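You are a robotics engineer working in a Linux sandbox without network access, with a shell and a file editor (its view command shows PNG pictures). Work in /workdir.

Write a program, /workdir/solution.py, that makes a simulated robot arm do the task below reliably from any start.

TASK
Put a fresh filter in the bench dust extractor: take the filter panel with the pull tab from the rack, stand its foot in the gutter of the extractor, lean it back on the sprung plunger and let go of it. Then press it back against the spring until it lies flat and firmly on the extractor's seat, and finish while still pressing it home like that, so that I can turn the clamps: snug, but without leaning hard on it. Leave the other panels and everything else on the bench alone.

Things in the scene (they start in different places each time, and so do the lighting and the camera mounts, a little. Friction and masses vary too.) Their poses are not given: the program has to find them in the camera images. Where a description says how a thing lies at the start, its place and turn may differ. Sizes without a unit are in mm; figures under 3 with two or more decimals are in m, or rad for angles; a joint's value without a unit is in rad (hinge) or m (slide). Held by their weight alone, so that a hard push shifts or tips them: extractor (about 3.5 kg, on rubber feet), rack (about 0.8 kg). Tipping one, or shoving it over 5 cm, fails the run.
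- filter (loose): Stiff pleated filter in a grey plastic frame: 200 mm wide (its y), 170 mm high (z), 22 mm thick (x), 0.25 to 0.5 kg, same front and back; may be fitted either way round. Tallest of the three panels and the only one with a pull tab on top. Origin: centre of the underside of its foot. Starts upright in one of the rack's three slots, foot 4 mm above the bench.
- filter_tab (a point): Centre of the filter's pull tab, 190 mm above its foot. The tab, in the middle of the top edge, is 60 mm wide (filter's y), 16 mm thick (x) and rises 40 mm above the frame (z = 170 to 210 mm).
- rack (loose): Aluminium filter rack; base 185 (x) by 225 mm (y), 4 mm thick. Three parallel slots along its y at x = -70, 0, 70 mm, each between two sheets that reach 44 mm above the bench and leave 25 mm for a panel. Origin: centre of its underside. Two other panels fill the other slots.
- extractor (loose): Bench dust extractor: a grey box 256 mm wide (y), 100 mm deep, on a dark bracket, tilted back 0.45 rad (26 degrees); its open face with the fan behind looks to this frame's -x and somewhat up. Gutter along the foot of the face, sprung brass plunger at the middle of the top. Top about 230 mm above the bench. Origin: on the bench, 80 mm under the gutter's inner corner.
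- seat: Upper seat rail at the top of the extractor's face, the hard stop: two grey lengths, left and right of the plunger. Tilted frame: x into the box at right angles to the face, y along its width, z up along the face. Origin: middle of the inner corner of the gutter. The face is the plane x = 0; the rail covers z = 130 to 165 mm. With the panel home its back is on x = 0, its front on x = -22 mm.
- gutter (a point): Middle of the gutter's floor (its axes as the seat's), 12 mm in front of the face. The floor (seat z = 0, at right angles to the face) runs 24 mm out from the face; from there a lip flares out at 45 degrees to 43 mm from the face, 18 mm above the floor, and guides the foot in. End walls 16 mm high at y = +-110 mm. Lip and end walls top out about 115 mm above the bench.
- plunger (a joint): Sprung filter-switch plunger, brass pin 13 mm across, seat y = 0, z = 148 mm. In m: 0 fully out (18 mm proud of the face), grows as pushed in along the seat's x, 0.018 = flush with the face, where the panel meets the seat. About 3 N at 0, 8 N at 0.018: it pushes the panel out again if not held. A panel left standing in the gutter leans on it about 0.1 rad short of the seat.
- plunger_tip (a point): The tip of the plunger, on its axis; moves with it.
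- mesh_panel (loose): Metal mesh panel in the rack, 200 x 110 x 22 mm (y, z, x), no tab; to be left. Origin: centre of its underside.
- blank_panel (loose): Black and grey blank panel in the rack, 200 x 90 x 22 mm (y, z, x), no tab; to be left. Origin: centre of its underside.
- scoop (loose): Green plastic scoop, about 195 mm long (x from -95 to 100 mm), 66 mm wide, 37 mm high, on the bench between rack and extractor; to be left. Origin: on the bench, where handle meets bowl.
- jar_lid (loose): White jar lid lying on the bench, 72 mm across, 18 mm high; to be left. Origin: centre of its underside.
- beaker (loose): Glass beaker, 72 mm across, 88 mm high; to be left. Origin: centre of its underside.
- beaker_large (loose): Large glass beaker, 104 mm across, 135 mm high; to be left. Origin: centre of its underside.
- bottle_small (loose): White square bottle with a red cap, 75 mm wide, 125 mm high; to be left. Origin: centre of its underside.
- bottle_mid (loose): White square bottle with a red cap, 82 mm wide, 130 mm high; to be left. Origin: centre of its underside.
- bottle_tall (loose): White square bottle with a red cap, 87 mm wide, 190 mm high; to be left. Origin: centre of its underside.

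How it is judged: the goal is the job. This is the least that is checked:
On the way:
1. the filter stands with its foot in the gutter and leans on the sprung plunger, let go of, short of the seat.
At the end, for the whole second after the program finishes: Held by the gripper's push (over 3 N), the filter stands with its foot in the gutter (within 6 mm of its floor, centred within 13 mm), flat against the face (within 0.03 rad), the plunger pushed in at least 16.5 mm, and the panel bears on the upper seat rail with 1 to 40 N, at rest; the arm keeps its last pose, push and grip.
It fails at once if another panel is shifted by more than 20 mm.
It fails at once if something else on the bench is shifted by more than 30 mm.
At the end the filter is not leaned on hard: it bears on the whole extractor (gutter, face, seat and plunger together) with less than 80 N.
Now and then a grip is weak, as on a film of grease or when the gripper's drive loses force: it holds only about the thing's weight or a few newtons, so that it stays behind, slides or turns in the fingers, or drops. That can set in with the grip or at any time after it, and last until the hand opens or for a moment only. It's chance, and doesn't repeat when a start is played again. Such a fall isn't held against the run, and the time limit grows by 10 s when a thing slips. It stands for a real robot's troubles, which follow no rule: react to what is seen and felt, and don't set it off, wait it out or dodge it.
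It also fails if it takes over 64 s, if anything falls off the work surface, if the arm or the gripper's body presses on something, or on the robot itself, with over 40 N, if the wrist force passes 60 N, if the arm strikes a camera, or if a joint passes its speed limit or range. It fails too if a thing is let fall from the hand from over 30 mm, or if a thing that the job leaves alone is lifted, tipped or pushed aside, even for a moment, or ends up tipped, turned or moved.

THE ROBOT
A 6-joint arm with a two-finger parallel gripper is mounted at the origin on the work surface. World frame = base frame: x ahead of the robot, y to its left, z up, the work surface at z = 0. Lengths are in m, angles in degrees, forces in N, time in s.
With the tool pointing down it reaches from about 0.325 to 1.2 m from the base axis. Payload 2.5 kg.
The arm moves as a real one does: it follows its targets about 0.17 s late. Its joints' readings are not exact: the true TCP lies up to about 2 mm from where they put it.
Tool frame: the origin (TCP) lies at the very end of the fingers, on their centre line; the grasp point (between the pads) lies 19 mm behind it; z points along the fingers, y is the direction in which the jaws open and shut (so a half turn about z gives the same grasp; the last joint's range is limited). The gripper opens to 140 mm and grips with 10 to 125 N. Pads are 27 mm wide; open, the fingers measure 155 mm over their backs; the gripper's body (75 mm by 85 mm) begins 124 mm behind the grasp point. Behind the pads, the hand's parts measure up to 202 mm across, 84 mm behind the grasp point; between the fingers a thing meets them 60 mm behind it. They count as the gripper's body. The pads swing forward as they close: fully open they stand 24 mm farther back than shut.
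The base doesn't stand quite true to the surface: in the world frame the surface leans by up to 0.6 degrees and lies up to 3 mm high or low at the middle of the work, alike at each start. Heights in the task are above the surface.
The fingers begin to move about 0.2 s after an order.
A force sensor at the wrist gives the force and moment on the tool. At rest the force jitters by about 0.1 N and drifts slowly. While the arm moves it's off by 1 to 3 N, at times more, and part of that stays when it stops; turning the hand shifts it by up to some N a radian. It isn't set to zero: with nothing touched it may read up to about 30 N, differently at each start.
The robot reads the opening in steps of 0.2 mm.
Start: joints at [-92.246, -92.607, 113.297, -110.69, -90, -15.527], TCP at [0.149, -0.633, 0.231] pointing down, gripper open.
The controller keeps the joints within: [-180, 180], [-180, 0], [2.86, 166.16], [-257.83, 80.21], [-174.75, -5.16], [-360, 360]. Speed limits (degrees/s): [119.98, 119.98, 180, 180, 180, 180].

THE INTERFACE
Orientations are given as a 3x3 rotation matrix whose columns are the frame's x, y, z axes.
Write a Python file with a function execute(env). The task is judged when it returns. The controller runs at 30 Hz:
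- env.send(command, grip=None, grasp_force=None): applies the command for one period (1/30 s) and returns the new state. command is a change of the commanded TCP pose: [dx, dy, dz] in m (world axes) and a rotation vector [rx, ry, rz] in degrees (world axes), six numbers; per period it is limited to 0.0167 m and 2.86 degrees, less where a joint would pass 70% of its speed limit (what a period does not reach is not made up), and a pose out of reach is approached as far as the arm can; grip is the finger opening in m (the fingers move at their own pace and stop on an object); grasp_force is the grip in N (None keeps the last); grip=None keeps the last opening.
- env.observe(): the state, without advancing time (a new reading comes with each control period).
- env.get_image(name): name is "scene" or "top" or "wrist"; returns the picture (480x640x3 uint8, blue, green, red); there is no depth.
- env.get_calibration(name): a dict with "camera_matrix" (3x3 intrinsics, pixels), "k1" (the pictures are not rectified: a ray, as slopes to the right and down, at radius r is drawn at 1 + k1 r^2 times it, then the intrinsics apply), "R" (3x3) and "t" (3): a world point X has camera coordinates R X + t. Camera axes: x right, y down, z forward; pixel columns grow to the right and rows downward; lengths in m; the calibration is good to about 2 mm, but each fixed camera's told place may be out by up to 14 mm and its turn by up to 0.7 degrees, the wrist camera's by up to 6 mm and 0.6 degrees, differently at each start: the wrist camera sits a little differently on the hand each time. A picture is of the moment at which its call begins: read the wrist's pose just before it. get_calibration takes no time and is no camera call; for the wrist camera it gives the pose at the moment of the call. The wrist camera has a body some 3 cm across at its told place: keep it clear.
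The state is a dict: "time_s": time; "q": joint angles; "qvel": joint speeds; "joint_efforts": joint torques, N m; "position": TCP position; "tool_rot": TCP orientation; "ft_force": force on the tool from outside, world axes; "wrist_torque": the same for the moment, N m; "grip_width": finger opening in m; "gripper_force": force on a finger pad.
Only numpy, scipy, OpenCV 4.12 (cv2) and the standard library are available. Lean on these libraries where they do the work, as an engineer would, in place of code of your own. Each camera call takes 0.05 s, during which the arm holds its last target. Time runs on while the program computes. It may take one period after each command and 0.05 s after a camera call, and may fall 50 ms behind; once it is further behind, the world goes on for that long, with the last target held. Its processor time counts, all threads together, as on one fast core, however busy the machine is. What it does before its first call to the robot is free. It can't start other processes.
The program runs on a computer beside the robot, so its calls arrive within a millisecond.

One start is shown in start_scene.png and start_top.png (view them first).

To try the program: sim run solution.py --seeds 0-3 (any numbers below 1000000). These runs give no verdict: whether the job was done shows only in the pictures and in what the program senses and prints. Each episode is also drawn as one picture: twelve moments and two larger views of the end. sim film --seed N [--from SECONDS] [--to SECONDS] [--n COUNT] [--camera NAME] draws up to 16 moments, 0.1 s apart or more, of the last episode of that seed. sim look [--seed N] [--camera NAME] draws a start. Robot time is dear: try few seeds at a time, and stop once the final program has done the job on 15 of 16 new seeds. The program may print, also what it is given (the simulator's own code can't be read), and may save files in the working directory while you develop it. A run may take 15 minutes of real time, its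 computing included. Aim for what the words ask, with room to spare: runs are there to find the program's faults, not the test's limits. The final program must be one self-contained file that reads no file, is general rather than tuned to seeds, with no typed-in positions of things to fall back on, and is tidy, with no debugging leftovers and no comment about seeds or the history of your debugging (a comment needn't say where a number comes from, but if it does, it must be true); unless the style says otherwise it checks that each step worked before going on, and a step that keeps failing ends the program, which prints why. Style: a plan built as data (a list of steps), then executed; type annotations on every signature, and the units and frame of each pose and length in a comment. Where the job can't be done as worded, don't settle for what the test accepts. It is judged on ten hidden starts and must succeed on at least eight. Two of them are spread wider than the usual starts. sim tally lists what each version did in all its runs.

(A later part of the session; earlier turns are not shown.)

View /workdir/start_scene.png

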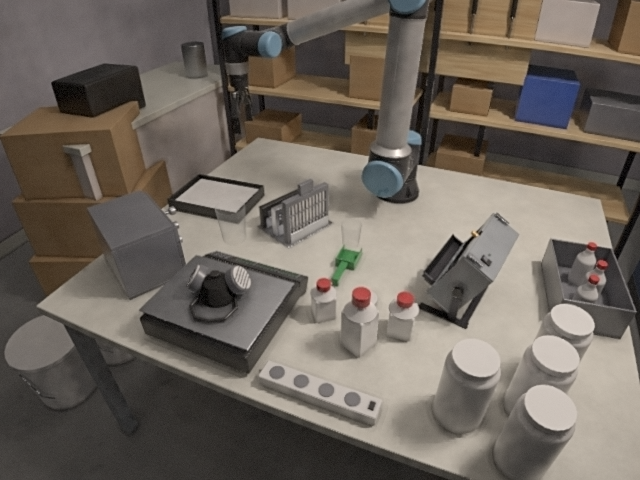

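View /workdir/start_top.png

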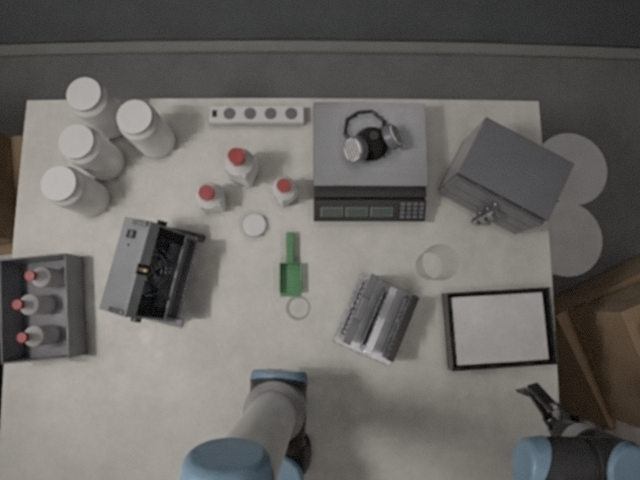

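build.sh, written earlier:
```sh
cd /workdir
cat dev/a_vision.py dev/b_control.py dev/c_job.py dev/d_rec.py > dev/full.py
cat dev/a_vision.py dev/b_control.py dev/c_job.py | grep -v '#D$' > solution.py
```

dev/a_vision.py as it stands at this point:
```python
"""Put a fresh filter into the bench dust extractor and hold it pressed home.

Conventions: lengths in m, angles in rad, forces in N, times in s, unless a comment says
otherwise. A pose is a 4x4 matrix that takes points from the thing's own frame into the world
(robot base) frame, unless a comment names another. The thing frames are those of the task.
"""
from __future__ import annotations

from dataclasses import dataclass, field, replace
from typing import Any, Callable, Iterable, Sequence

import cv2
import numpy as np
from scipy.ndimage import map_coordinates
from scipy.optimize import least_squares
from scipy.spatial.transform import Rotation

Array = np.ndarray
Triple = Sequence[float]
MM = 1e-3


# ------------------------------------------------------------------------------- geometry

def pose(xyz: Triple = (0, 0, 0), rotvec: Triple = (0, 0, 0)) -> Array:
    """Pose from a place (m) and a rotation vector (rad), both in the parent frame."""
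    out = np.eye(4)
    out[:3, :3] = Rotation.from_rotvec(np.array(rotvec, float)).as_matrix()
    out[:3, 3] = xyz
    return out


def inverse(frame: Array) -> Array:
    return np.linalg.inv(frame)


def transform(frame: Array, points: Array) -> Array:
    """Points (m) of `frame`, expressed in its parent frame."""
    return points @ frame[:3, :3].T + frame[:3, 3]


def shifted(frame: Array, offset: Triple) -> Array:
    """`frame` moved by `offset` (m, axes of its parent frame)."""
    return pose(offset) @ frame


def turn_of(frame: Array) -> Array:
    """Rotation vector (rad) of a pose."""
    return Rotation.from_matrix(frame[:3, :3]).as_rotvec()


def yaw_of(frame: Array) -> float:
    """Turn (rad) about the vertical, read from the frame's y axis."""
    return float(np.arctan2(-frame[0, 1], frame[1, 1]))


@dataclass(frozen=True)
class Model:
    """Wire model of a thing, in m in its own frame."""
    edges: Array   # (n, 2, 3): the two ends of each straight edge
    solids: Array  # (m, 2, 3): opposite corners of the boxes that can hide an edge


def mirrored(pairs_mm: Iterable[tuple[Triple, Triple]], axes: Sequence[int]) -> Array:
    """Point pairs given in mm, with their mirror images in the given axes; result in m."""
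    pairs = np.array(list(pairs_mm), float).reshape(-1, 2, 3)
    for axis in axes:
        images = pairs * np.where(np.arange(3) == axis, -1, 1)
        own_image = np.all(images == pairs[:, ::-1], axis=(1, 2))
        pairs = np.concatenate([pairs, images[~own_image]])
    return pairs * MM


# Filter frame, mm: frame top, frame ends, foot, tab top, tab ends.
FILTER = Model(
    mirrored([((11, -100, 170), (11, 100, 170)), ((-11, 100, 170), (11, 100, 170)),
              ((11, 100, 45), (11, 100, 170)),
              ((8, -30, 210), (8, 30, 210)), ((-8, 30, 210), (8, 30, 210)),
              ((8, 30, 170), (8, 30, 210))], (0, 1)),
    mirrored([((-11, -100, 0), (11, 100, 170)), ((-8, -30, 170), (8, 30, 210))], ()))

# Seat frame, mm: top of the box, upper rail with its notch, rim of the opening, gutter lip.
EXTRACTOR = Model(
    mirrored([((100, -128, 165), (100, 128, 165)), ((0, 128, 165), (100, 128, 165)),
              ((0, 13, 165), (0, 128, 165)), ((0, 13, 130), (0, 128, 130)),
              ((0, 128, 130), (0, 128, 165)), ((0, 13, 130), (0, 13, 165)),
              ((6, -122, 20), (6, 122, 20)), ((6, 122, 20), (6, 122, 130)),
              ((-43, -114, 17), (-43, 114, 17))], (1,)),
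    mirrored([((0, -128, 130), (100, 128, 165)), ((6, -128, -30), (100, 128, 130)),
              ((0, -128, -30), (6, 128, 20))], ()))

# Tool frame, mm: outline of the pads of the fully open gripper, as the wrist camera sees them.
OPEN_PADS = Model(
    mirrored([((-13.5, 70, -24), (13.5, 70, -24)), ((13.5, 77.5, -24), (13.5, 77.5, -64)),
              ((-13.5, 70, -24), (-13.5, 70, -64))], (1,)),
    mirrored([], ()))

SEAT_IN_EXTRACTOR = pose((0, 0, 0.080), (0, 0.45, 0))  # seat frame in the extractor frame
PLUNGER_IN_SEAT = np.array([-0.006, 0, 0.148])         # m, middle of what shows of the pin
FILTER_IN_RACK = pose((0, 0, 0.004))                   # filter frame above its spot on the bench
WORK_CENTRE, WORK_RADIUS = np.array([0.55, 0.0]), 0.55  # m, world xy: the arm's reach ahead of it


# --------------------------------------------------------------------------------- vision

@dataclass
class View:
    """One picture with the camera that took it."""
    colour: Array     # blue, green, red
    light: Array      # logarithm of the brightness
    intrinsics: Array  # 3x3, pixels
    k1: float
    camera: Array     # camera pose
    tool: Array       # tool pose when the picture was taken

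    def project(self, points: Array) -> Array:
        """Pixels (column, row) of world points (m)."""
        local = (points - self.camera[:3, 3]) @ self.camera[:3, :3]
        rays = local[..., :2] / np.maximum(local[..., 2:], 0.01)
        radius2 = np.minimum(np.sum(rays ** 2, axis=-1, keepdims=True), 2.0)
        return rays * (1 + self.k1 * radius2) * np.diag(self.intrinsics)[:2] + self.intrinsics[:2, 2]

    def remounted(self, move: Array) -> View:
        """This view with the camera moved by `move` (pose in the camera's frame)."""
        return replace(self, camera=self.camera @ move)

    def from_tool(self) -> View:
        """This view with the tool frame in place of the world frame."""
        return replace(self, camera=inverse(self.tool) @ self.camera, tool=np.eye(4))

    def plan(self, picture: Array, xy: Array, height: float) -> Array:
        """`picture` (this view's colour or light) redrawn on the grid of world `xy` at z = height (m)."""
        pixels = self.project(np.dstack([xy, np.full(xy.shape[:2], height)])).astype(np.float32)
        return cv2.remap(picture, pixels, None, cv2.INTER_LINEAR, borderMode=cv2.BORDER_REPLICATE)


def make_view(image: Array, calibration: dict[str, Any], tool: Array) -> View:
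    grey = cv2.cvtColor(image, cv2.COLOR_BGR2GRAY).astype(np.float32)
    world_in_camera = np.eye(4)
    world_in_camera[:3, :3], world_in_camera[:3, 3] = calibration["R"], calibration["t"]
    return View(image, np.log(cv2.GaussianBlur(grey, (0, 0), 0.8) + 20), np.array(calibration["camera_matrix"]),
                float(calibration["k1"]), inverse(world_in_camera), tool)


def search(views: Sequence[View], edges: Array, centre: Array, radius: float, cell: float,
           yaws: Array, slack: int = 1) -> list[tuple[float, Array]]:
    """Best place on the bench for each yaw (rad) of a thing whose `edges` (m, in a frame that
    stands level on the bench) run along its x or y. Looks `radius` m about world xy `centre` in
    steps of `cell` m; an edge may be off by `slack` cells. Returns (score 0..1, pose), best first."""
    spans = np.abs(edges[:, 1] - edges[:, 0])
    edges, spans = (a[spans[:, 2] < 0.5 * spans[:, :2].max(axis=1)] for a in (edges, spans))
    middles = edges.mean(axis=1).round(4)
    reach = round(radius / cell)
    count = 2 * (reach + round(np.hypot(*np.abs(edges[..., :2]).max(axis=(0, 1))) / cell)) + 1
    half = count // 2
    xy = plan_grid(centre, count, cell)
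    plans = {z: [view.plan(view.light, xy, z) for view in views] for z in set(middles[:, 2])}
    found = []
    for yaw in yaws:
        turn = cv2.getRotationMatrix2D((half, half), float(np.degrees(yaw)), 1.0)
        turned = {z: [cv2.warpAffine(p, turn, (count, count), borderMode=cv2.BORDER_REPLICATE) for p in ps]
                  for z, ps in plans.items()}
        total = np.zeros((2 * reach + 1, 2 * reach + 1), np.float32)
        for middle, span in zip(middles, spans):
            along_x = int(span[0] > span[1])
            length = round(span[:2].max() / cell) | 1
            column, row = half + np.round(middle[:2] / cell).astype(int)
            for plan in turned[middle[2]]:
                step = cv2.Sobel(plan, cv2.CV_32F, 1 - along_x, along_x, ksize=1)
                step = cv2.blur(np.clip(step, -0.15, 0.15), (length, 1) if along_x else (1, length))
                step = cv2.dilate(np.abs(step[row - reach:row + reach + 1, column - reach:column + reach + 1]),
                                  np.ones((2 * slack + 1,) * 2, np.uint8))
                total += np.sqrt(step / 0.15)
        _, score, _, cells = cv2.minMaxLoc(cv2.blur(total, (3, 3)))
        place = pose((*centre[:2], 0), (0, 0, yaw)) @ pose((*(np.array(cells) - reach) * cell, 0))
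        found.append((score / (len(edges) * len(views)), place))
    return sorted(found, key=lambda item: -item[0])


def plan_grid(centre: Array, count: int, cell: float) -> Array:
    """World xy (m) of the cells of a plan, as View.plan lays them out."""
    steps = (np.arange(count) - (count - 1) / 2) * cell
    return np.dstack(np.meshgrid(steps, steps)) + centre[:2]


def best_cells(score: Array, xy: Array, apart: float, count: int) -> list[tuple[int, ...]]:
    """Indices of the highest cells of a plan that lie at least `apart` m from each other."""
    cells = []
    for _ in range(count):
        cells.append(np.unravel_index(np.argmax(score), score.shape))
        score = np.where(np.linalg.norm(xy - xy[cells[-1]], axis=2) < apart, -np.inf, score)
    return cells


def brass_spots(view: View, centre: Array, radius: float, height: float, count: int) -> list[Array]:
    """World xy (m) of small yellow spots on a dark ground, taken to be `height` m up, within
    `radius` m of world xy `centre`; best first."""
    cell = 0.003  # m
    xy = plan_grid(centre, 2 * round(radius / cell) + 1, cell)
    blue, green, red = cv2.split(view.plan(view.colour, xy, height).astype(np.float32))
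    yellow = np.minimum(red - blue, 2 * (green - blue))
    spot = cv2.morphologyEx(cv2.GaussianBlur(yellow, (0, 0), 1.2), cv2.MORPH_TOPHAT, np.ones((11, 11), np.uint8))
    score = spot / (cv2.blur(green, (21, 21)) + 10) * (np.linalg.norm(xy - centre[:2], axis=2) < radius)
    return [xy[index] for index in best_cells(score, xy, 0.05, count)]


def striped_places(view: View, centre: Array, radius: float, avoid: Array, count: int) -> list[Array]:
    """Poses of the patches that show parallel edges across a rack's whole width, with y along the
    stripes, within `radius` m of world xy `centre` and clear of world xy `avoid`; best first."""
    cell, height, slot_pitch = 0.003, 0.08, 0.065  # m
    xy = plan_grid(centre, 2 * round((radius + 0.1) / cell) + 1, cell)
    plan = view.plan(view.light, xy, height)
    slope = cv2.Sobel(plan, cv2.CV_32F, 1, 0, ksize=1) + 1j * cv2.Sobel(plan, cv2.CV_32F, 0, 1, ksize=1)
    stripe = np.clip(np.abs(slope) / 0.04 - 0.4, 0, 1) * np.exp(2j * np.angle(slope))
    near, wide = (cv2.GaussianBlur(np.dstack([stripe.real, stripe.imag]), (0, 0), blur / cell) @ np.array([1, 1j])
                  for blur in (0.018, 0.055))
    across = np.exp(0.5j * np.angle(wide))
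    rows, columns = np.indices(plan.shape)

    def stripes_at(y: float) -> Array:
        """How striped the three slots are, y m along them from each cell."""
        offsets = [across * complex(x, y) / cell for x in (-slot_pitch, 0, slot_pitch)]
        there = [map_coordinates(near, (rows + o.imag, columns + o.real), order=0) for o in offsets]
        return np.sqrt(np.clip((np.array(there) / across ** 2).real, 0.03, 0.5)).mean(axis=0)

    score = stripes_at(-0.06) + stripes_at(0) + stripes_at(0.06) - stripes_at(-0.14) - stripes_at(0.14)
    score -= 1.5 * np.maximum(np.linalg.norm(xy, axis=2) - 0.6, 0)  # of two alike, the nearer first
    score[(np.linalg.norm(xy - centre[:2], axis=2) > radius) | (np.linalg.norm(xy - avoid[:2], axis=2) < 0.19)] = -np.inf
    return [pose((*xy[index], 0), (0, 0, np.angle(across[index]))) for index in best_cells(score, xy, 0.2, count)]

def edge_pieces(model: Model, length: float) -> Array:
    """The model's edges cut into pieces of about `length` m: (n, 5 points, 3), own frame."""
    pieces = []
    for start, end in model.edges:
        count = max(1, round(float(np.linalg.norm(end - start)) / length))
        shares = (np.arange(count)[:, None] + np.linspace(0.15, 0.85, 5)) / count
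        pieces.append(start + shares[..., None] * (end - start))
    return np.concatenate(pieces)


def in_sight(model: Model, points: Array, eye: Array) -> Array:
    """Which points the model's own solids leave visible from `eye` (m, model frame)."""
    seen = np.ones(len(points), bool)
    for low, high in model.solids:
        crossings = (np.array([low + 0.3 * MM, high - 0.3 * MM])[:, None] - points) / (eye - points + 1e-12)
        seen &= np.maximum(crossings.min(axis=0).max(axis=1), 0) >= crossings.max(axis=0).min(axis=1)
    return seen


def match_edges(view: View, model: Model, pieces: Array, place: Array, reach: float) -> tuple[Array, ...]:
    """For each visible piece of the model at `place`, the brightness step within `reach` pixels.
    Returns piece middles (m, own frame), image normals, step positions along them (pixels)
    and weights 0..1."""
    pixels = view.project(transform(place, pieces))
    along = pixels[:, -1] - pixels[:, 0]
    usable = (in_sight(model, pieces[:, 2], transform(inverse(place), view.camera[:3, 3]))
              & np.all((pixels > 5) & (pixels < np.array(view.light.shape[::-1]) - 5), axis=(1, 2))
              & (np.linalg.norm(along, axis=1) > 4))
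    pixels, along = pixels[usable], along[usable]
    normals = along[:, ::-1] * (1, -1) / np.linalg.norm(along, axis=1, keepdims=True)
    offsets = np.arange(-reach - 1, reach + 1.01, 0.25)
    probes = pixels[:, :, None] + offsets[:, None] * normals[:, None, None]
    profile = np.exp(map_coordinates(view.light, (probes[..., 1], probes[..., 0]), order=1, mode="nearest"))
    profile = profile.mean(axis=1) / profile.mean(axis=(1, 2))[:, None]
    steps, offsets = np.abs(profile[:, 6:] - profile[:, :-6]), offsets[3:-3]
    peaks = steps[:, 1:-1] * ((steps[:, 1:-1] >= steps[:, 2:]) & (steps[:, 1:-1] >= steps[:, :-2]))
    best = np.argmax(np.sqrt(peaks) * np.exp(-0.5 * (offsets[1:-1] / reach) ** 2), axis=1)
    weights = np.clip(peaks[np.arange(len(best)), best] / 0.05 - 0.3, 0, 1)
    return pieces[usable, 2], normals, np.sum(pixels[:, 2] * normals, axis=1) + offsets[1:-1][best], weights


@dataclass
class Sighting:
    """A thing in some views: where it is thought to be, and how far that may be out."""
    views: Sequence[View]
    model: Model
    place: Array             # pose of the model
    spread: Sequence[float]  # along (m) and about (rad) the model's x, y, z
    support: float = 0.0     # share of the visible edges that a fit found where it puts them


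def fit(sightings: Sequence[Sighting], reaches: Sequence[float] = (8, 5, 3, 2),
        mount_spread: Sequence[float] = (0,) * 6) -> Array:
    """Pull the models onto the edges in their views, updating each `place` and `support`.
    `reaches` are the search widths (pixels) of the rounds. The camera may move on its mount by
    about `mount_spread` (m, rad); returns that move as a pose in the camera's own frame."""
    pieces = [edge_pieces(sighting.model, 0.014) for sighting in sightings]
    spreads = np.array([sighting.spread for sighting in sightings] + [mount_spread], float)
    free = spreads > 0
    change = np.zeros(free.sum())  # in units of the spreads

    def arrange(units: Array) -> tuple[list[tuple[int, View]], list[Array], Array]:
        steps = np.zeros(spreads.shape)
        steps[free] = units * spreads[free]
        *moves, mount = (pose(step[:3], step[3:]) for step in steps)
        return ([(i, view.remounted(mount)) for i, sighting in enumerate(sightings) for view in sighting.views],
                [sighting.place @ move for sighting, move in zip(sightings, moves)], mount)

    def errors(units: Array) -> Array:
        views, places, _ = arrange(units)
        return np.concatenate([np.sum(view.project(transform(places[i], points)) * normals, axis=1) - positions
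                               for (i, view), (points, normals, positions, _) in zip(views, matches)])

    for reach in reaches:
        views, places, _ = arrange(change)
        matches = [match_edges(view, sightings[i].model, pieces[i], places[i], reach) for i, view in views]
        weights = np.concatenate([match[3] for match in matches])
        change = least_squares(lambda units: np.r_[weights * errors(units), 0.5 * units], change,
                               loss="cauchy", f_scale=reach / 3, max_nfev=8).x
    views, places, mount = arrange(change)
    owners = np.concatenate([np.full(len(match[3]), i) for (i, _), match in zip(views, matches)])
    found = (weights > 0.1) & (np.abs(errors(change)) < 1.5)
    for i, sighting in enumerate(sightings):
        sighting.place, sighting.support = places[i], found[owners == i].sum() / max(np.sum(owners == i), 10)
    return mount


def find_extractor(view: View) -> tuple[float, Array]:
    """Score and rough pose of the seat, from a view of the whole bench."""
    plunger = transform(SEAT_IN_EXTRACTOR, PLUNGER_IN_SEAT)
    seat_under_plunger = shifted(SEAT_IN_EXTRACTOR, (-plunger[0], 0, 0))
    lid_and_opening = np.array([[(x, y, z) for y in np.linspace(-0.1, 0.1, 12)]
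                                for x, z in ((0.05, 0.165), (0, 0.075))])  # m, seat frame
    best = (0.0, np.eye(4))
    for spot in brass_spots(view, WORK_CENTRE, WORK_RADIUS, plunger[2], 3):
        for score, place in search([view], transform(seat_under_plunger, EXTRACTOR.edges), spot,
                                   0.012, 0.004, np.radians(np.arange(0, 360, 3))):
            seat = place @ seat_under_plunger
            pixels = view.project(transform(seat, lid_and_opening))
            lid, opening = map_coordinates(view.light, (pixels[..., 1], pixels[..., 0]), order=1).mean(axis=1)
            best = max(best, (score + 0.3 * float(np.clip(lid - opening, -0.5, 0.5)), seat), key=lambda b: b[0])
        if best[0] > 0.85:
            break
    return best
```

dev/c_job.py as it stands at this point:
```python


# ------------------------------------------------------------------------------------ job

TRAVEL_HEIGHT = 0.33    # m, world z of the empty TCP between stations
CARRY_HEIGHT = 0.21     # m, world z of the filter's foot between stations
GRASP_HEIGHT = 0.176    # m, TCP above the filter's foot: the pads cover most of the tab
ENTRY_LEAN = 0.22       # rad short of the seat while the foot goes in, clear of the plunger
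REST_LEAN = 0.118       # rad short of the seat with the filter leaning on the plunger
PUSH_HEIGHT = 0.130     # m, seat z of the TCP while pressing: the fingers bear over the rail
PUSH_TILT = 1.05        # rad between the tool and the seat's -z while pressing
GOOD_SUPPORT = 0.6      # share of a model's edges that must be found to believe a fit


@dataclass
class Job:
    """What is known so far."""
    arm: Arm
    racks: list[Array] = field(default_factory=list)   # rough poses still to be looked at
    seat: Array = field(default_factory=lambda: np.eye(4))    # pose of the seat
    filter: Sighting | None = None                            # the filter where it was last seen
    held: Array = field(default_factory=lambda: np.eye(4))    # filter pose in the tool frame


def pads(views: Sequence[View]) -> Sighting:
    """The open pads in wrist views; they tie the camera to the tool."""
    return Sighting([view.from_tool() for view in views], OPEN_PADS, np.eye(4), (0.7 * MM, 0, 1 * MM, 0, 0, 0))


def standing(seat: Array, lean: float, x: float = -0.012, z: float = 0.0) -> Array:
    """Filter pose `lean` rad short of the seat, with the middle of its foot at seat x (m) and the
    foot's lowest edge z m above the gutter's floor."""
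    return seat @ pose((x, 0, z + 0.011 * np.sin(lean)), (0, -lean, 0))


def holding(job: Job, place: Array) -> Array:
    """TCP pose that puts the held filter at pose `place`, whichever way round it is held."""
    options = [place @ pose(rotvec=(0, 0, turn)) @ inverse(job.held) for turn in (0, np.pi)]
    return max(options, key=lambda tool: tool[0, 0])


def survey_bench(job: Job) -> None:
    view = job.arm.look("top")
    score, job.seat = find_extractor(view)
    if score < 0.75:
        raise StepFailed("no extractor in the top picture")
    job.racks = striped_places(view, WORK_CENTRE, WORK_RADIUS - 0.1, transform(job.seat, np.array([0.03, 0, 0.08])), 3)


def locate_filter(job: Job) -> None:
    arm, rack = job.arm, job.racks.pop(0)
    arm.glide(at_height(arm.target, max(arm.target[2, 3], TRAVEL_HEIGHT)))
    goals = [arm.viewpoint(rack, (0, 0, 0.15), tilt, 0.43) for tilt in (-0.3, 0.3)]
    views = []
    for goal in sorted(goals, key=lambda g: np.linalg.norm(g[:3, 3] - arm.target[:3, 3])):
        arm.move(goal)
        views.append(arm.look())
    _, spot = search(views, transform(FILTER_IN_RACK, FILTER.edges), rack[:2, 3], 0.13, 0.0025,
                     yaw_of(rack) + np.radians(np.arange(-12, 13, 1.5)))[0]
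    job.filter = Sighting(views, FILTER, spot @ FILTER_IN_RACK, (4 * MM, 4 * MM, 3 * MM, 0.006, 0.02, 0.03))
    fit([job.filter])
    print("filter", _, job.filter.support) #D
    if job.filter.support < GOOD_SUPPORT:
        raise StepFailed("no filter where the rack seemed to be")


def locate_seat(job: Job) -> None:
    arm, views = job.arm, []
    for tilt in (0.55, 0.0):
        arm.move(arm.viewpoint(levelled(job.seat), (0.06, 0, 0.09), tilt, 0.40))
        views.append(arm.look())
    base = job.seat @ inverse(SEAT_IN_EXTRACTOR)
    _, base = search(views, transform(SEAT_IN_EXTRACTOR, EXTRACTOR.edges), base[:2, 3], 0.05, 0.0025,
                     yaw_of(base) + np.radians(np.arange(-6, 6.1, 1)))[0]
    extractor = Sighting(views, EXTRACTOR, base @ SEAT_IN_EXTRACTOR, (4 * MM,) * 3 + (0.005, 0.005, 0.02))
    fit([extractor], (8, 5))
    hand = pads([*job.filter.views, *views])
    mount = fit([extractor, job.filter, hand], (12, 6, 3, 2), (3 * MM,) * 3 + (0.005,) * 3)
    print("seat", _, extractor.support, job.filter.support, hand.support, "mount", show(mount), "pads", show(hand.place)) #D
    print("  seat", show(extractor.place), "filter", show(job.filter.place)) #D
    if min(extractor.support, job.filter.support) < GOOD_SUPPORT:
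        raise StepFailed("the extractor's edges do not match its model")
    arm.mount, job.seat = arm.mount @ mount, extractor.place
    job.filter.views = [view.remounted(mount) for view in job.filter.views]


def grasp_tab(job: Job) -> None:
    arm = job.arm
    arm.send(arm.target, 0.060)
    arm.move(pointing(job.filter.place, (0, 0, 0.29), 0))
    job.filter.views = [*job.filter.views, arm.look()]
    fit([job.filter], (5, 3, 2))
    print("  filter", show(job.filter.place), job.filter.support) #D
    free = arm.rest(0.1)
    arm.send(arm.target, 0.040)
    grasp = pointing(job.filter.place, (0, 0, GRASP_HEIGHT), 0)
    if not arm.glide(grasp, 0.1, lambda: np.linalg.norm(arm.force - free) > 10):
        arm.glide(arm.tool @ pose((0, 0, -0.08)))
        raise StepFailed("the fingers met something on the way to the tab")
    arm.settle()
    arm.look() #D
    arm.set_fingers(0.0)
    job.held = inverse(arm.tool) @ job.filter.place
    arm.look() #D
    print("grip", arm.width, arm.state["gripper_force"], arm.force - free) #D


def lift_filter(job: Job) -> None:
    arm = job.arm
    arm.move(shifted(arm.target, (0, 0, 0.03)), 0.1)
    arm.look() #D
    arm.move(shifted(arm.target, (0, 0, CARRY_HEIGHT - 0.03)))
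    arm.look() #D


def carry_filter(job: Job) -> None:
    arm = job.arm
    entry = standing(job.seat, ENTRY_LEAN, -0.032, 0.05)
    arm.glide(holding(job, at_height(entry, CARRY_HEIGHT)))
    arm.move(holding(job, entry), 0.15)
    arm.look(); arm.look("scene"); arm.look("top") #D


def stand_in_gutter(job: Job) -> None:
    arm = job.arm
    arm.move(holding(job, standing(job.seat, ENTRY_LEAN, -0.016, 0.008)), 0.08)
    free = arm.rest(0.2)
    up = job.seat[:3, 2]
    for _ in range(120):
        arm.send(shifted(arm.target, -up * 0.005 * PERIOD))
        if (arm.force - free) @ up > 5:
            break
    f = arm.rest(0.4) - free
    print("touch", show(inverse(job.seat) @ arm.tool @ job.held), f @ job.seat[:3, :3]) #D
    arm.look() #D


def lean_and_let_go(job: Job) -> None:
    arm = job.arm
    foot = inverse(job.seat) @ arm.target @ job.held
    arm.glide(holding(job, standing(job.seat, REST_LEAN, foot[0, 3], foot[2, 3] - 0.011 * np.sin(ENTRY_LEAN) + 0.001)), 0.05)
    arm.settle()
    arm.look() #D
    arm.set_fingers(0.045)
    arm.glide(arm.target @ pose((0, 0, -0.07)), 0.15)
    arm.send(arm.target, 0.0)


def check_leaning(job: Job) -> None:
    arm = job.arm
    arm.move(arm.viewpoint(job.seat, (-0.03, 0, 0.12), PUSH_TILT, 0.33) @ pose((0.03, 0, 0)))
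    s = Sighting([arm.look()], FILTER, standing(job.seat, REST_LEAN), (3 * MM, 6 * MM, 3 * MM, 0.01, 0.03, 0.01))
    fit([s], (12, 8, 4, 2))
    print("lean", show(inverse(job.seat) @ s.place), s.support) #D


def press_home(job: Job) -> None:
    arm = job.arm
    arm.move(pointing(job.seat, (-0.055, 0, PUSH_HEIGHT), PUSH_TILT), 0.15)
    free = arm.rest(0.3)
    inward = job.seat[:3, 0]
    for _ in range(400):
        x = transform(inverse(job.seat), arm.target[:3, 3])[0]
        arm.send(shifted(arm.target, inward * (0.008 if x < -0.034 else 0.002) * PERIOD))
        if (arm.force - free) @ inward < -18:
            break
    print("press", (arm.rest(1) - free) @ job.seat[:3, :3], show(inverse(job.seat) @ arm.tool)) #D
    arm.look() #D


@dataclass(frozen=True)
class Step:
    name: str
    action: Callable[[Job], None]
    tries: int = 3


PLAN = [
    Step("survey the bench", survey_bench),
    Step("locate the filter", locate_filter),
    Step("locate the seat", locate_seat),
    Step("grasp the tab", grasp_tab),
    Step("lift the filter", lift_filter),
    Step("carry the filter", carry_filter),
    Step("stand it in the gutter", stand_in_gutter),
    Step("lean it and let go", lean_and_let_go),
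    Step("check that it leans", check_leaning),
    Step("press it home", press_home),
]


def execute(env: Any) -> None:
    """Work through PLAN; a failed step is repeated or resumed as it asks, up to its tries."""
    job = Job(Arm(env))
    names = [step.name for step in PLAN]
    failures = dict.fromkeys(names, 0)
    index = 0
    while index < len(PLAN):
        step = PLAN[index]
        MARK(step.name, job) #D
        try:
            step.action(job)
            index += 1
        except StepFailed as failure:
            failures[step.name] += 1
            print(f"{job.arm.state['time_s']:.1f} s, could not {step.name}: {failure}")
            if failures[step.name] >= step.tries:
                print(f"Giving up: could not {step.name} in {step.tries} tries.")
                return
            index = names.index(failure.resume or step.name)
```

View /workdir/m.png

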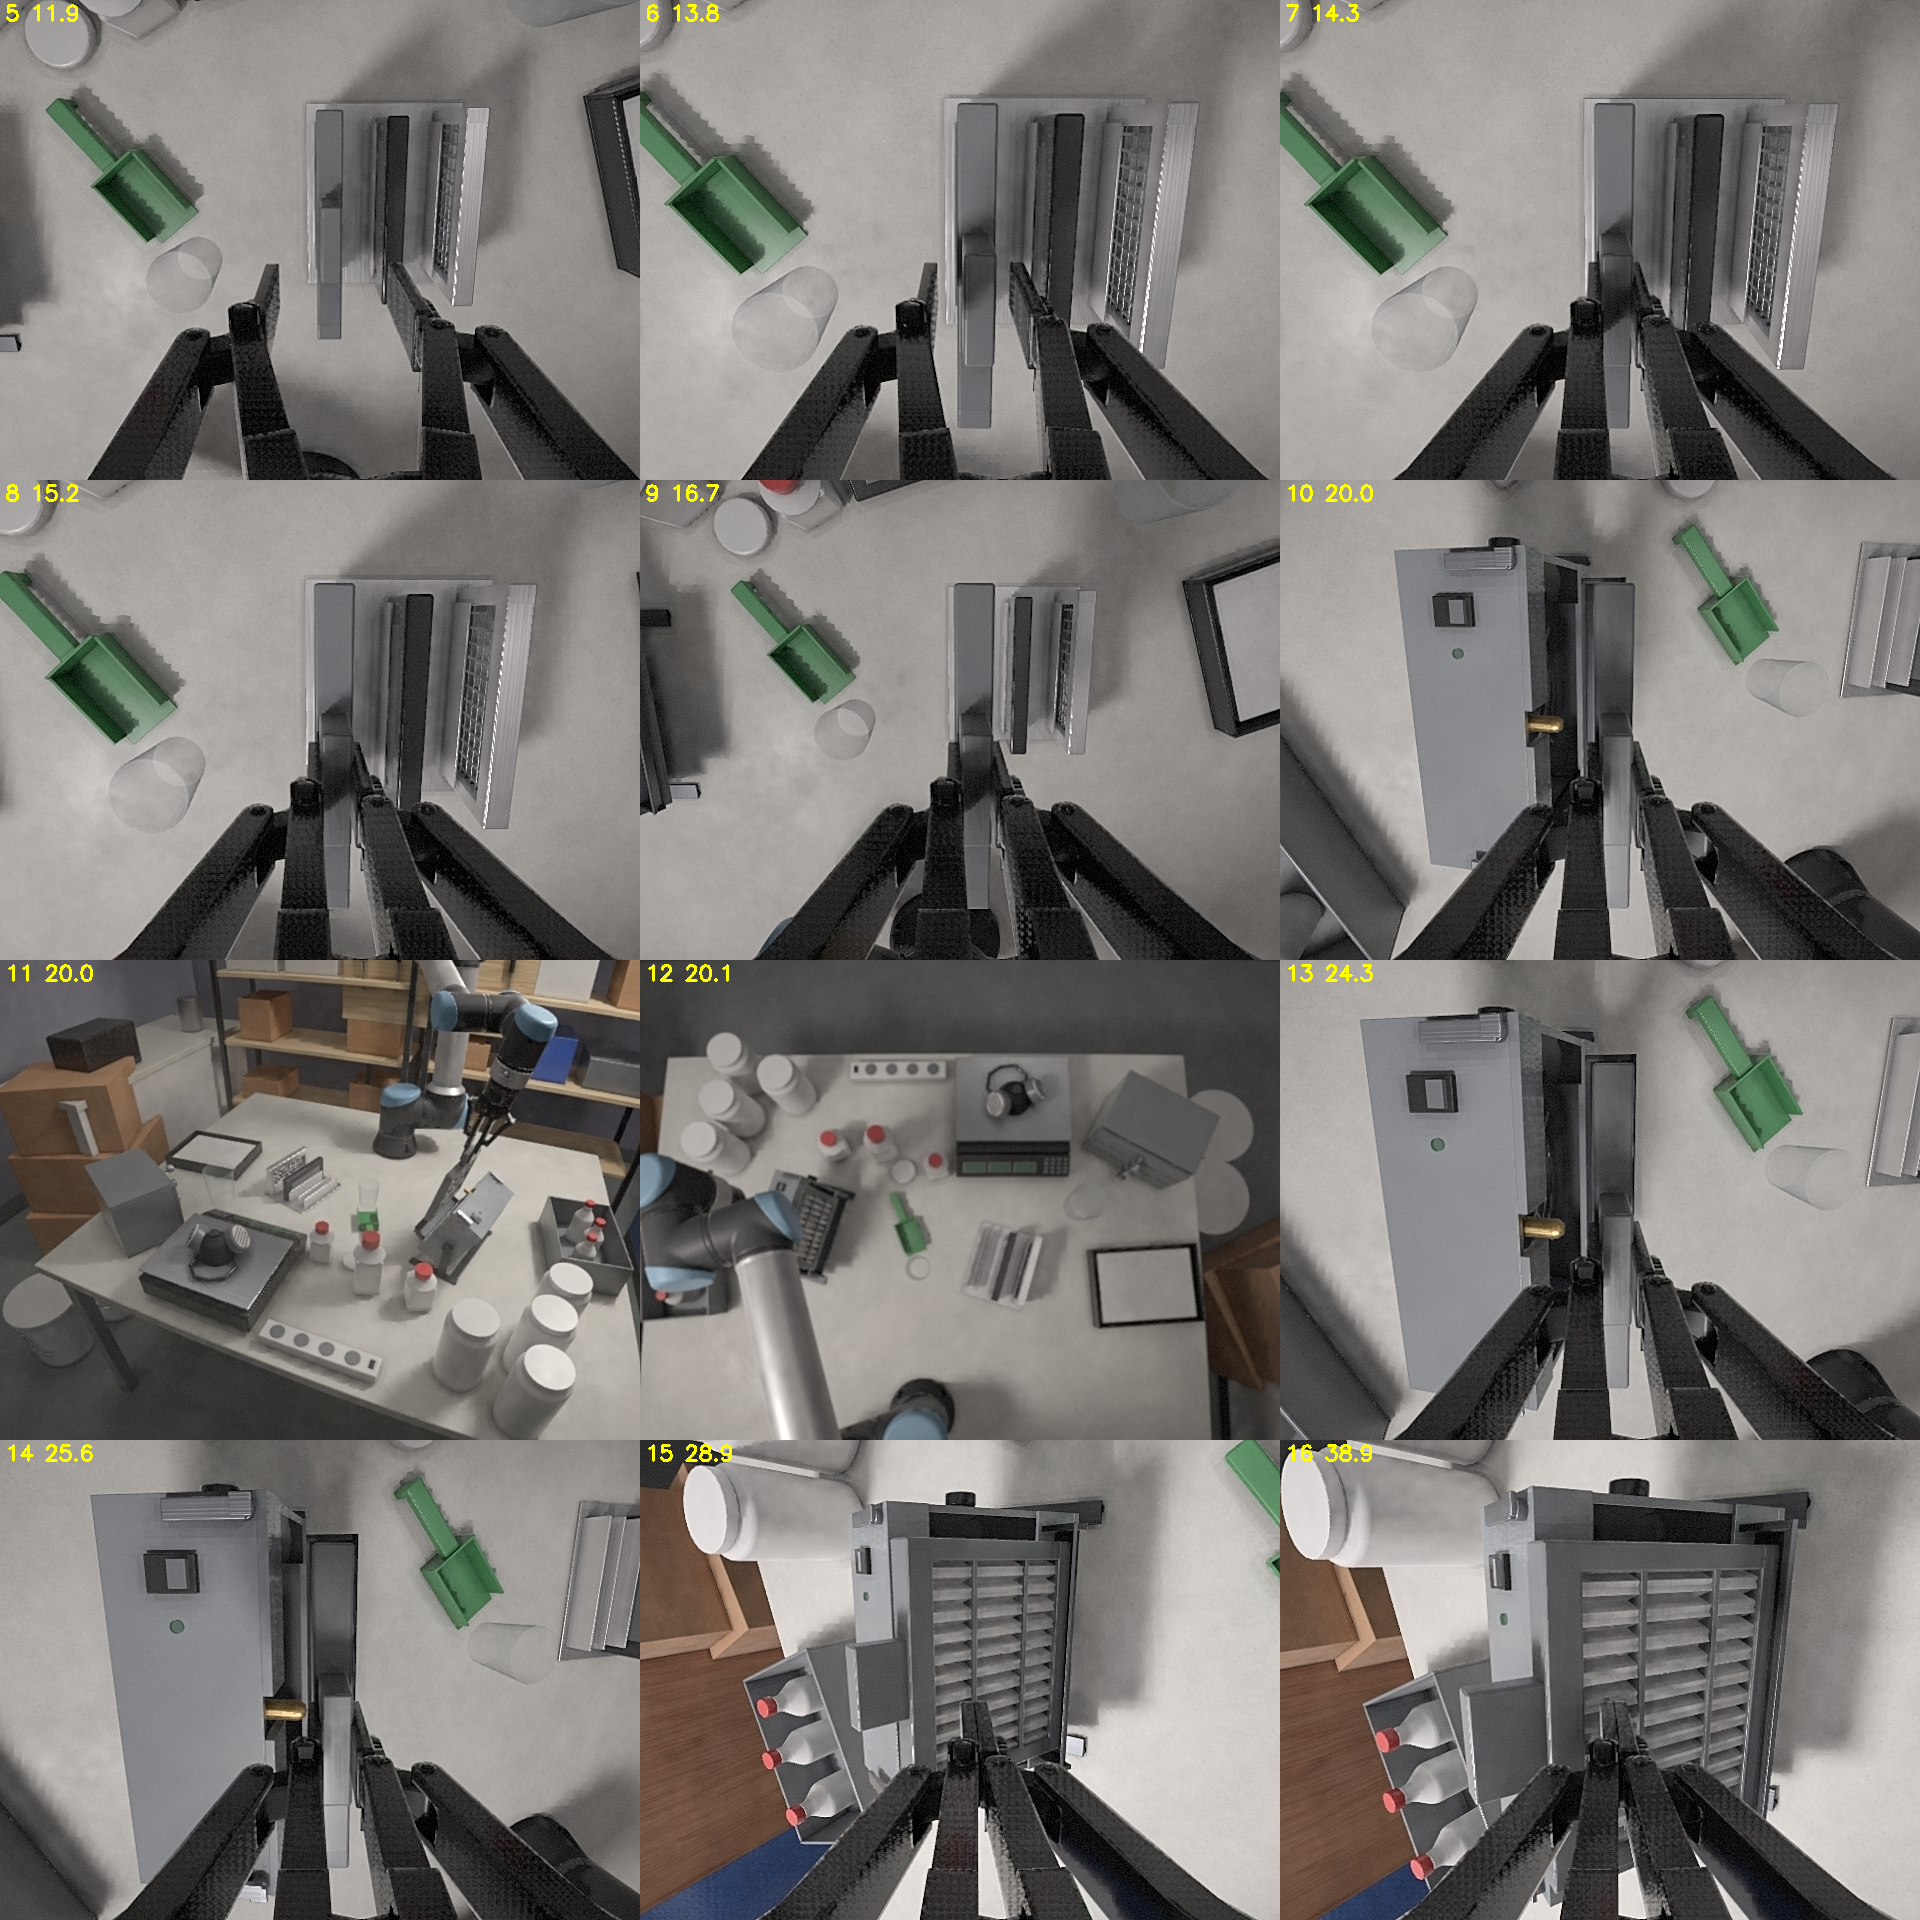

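```bash
cd /workdir; python3 - <<'E'
s=open('dev/a_vision.py').read()
a=s.index('    def from_tool');b=s.index('    def plan(self')
s=s[:a]+'''    def within(self, frame: Array) -> View:
        """This view with `frame` (a pose) in place of the world frame."""
        return replace(self, camera=inverse(frame) @ self.camera, tool=inverse(frame) @ self.tool)

'''+s[b:]
s=s.replace('''# Filter frame, mm: frame top, frame ends, foot, tab top, tab ends.''','# Filter frame, mm: top and ends of the frame, top and ends of the tab, rim of the pleats.')
s=s.replace("((8, 30, 170), (8, 30, 210))], (0, 1))","((8, 30, 170), (8, 30, 210)),\n              ((11, -86, 156), (11, 86, 156)), ((11, 86, 45), (11, 86, 156))], (0, 1))")
s+='''

def find_in_hand(view: View, held: Array) -> tuple[Array, float]:
    """Where the filter is between the pads, given that it was at `held` (pose in the tool frame)
    and can only have slid or turned in its own plane. Returns that pose and a score 0..1."""
    view = view.within(view.tool @ held)
    # The crosswise top edges of frame and tab tell its place; the pads are at the pivot.
    ends = np.array([[(x * half, y, z) for x in np.linspace(-0.7, 0.7, 5)]
                     for half, reach, z in ((11, 100, 170), (8, 30, 210)) for y in (-reach, reach)]) * MM
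    pivot = np.array([0, 0, 0.190])
    turns, aside, down = (grid.ravel() for grid in np.meshgrid(
        np.radians(np.arange(-10, 10.1, 0.5)), np.arange(-8, 8.1, 0.5) * MM, np.arange(-10, 32, 1.0) * MM))
    rotations = Rotation.from_rotvec(np.outer(turns, (1, 0, 0))).as_matrix()
    origins = pivot - rotations @ pivot + np.c_[np.zeros_like(down), aside, -down]
    step = np.abs(cv2.blur(cv2.Sobel(view.light, cv2.CV_32F, 0, 1, ksize=1), (15, 1)))
    pixels = view.project(np.einsum("nij,ej->nei", rotations, ends[:, 2]) + origins[:, None])
    seen = np.minimum(map_coordinates(step, (pixels[..., 1], pixels[..., 0]), order=1) / 0.06, 1).mean(axis=1)
    best = np.argmax(seen - np.linalg.norm([1.2 * turns, 12 * aside, 5 * down], axis=0))
    return held @ pose(origins[best], (turns[best], 0, 0)), float(seen[best])
'''
open('dev/a_vision.py','w').write(s)
s=open('dev/c_job.py').read().replace("view.from_tool()","view.within(view.tool)");open('dev/c_job.py','w').write(s)
E
sh dev/build.sh
cat > dev/t3.py <<'E'
import sys,pickle,time;sys.path.insert(0,'dev')
from full import *
def T(st): P=np.eye(4);P[:3,:3]=st['tool_rot'];P[:3,3]=st['position'];return P
def load(f):
    L=pickle.load(open(f,'rb'));_,_,seat,held,mount,_=L['mk'][-1]
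    V=[make_view(x[3],x[2],T(x[1])) for x in L['im']];V=[v.remounted(mount) if x[0]=='wrist' else v for v,x in zip(V,L['im'])]
    return L,V,seat,held
def draw(img,v,m,P,col=(0,255,0),k=1):
    pc=edge_pieces(m,.008);ok=in_sight(m,pc[:,2],transform(inverse(P),v.camera[:3,3]))
    for p in v.project(transform(P,pc[ok,2])): cv2.circle(img,tuple(np.round((p+.5)*k-.5).astype(int).tolist()),0 if k==1 else 1,col,-1)
if __name__=='__main__':
  L,V,seat,held=load('data/r21570733.pkl');o=[]
  for i in (7,8,9,10,13,14):
    for g in (np.eye(4),pose((0,0,.015)),pose((0,.003,.19),(.07,0,0))@pose((0,0,-.185))):
        t=time.time();H,q=find_in_hand(V[i],held@g);print(i,show(inverse(held)@H),round(q,2),round(time.time()-t,2))
  for i in (8,10):
    im=cv2.resize(V[i].colour,None,fx=3,fy=3,interpolation=cv2.INTER_CUBIC);draw(im,V[i],FILTER,V[i].tool@held,k=3);o.append(im[250:1400,800:1200])
  for ids in ([15],[14,15]):
    s=Sighting([V[i] for i in ids], FILTER, standing(seat, REST_LEAN), (3 * MM, 6 * MM, 3 * MM, 0.01, 0.03, 0.01));fit([s],(12,8,4,2));print(show(inverse(seat)@s.place),s.support)
  im=cv2.resize(V[15].colour,None,fx=3,fy=3,interpolation=cv2.INTER_CUBIC);draw(im,V[15],FILTER,s.place,k=3);o.append(im[100:1250,500:1500])
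  cv2.imwrite('m.png',(255*(np.hstack(o)/255)**.7).astype('u1'))
E
python3 dev/t3.py
```

View /workdir/m.png

```text
7 [-0.   0.8 -3. ] [0.0, 0.0, -0.5] 1.0 0.19
7 [-0.   0.8 -3. ] [0.0, 0.0, -0.5] 1.0 0.17
7 [-0.   2.7 -3. ] [0.0, 0.0, 0.01] 1.0 0.16
8 [-0.   2.5 -2. ] [0.0, 0.0, -0.0] 1.0 0.16
8 [-0.   2.5 -2. ] [0.0, 0.0, -0.0] 1.0 0.16
8 [-0.   0.5 -2.1] [0.0, 0.0, -0.49] 1.0 0.14
9 [-0.  -0.2 -1. ] [0.0, 0.0, -0.5] 1.0 0.12
9 [-0.  -0.2 -1. ] [0.0, 0.0, -0.5] 1.0 0.12
9 [-0.   6.1 -3. ] [0.0, 0.0, 1.01] 1.0 0.12
10 [-0.  -1.2  0. ] [0.0, 0.0, -0.5] 1.0 0.14
10 [-0.  -1.2  0. ] [0.0, 0.0, -0.5] 1.0 0.11
10 [-0.  -1.7  0.8] [0.0, 0.0, -0.49] 1.0 0.12
13 [-0.   0.5  0. ] [0.0, 0.0, -0.0] 1.0 0.16
13 [-0.  -1.7  1. ] [0.0, 0.0, -0.5] 1.0 0.17
13 [-0.   3.9 -3.1] [0.0, 0.0, 0.51] 1.0 0.15
14 [-0.   0.5  0. ] [0.0, 0.0, -0.0] 1.0 0.17
14 [ 0.  -3.8  2. ] [0.0, 0.0, -1.0] 1.0 0.17
14 [-0.   4.  -4.1] [0.0, 0.0, 0.51] 1.0 0.15
[-7.  -1.5  0.9] [-1.63, -8.22, -0.28] 0.6739130434782609
[-1.   0.1  4.2] [0.71, -11.33, 0.23] 0.7409638554216867
```

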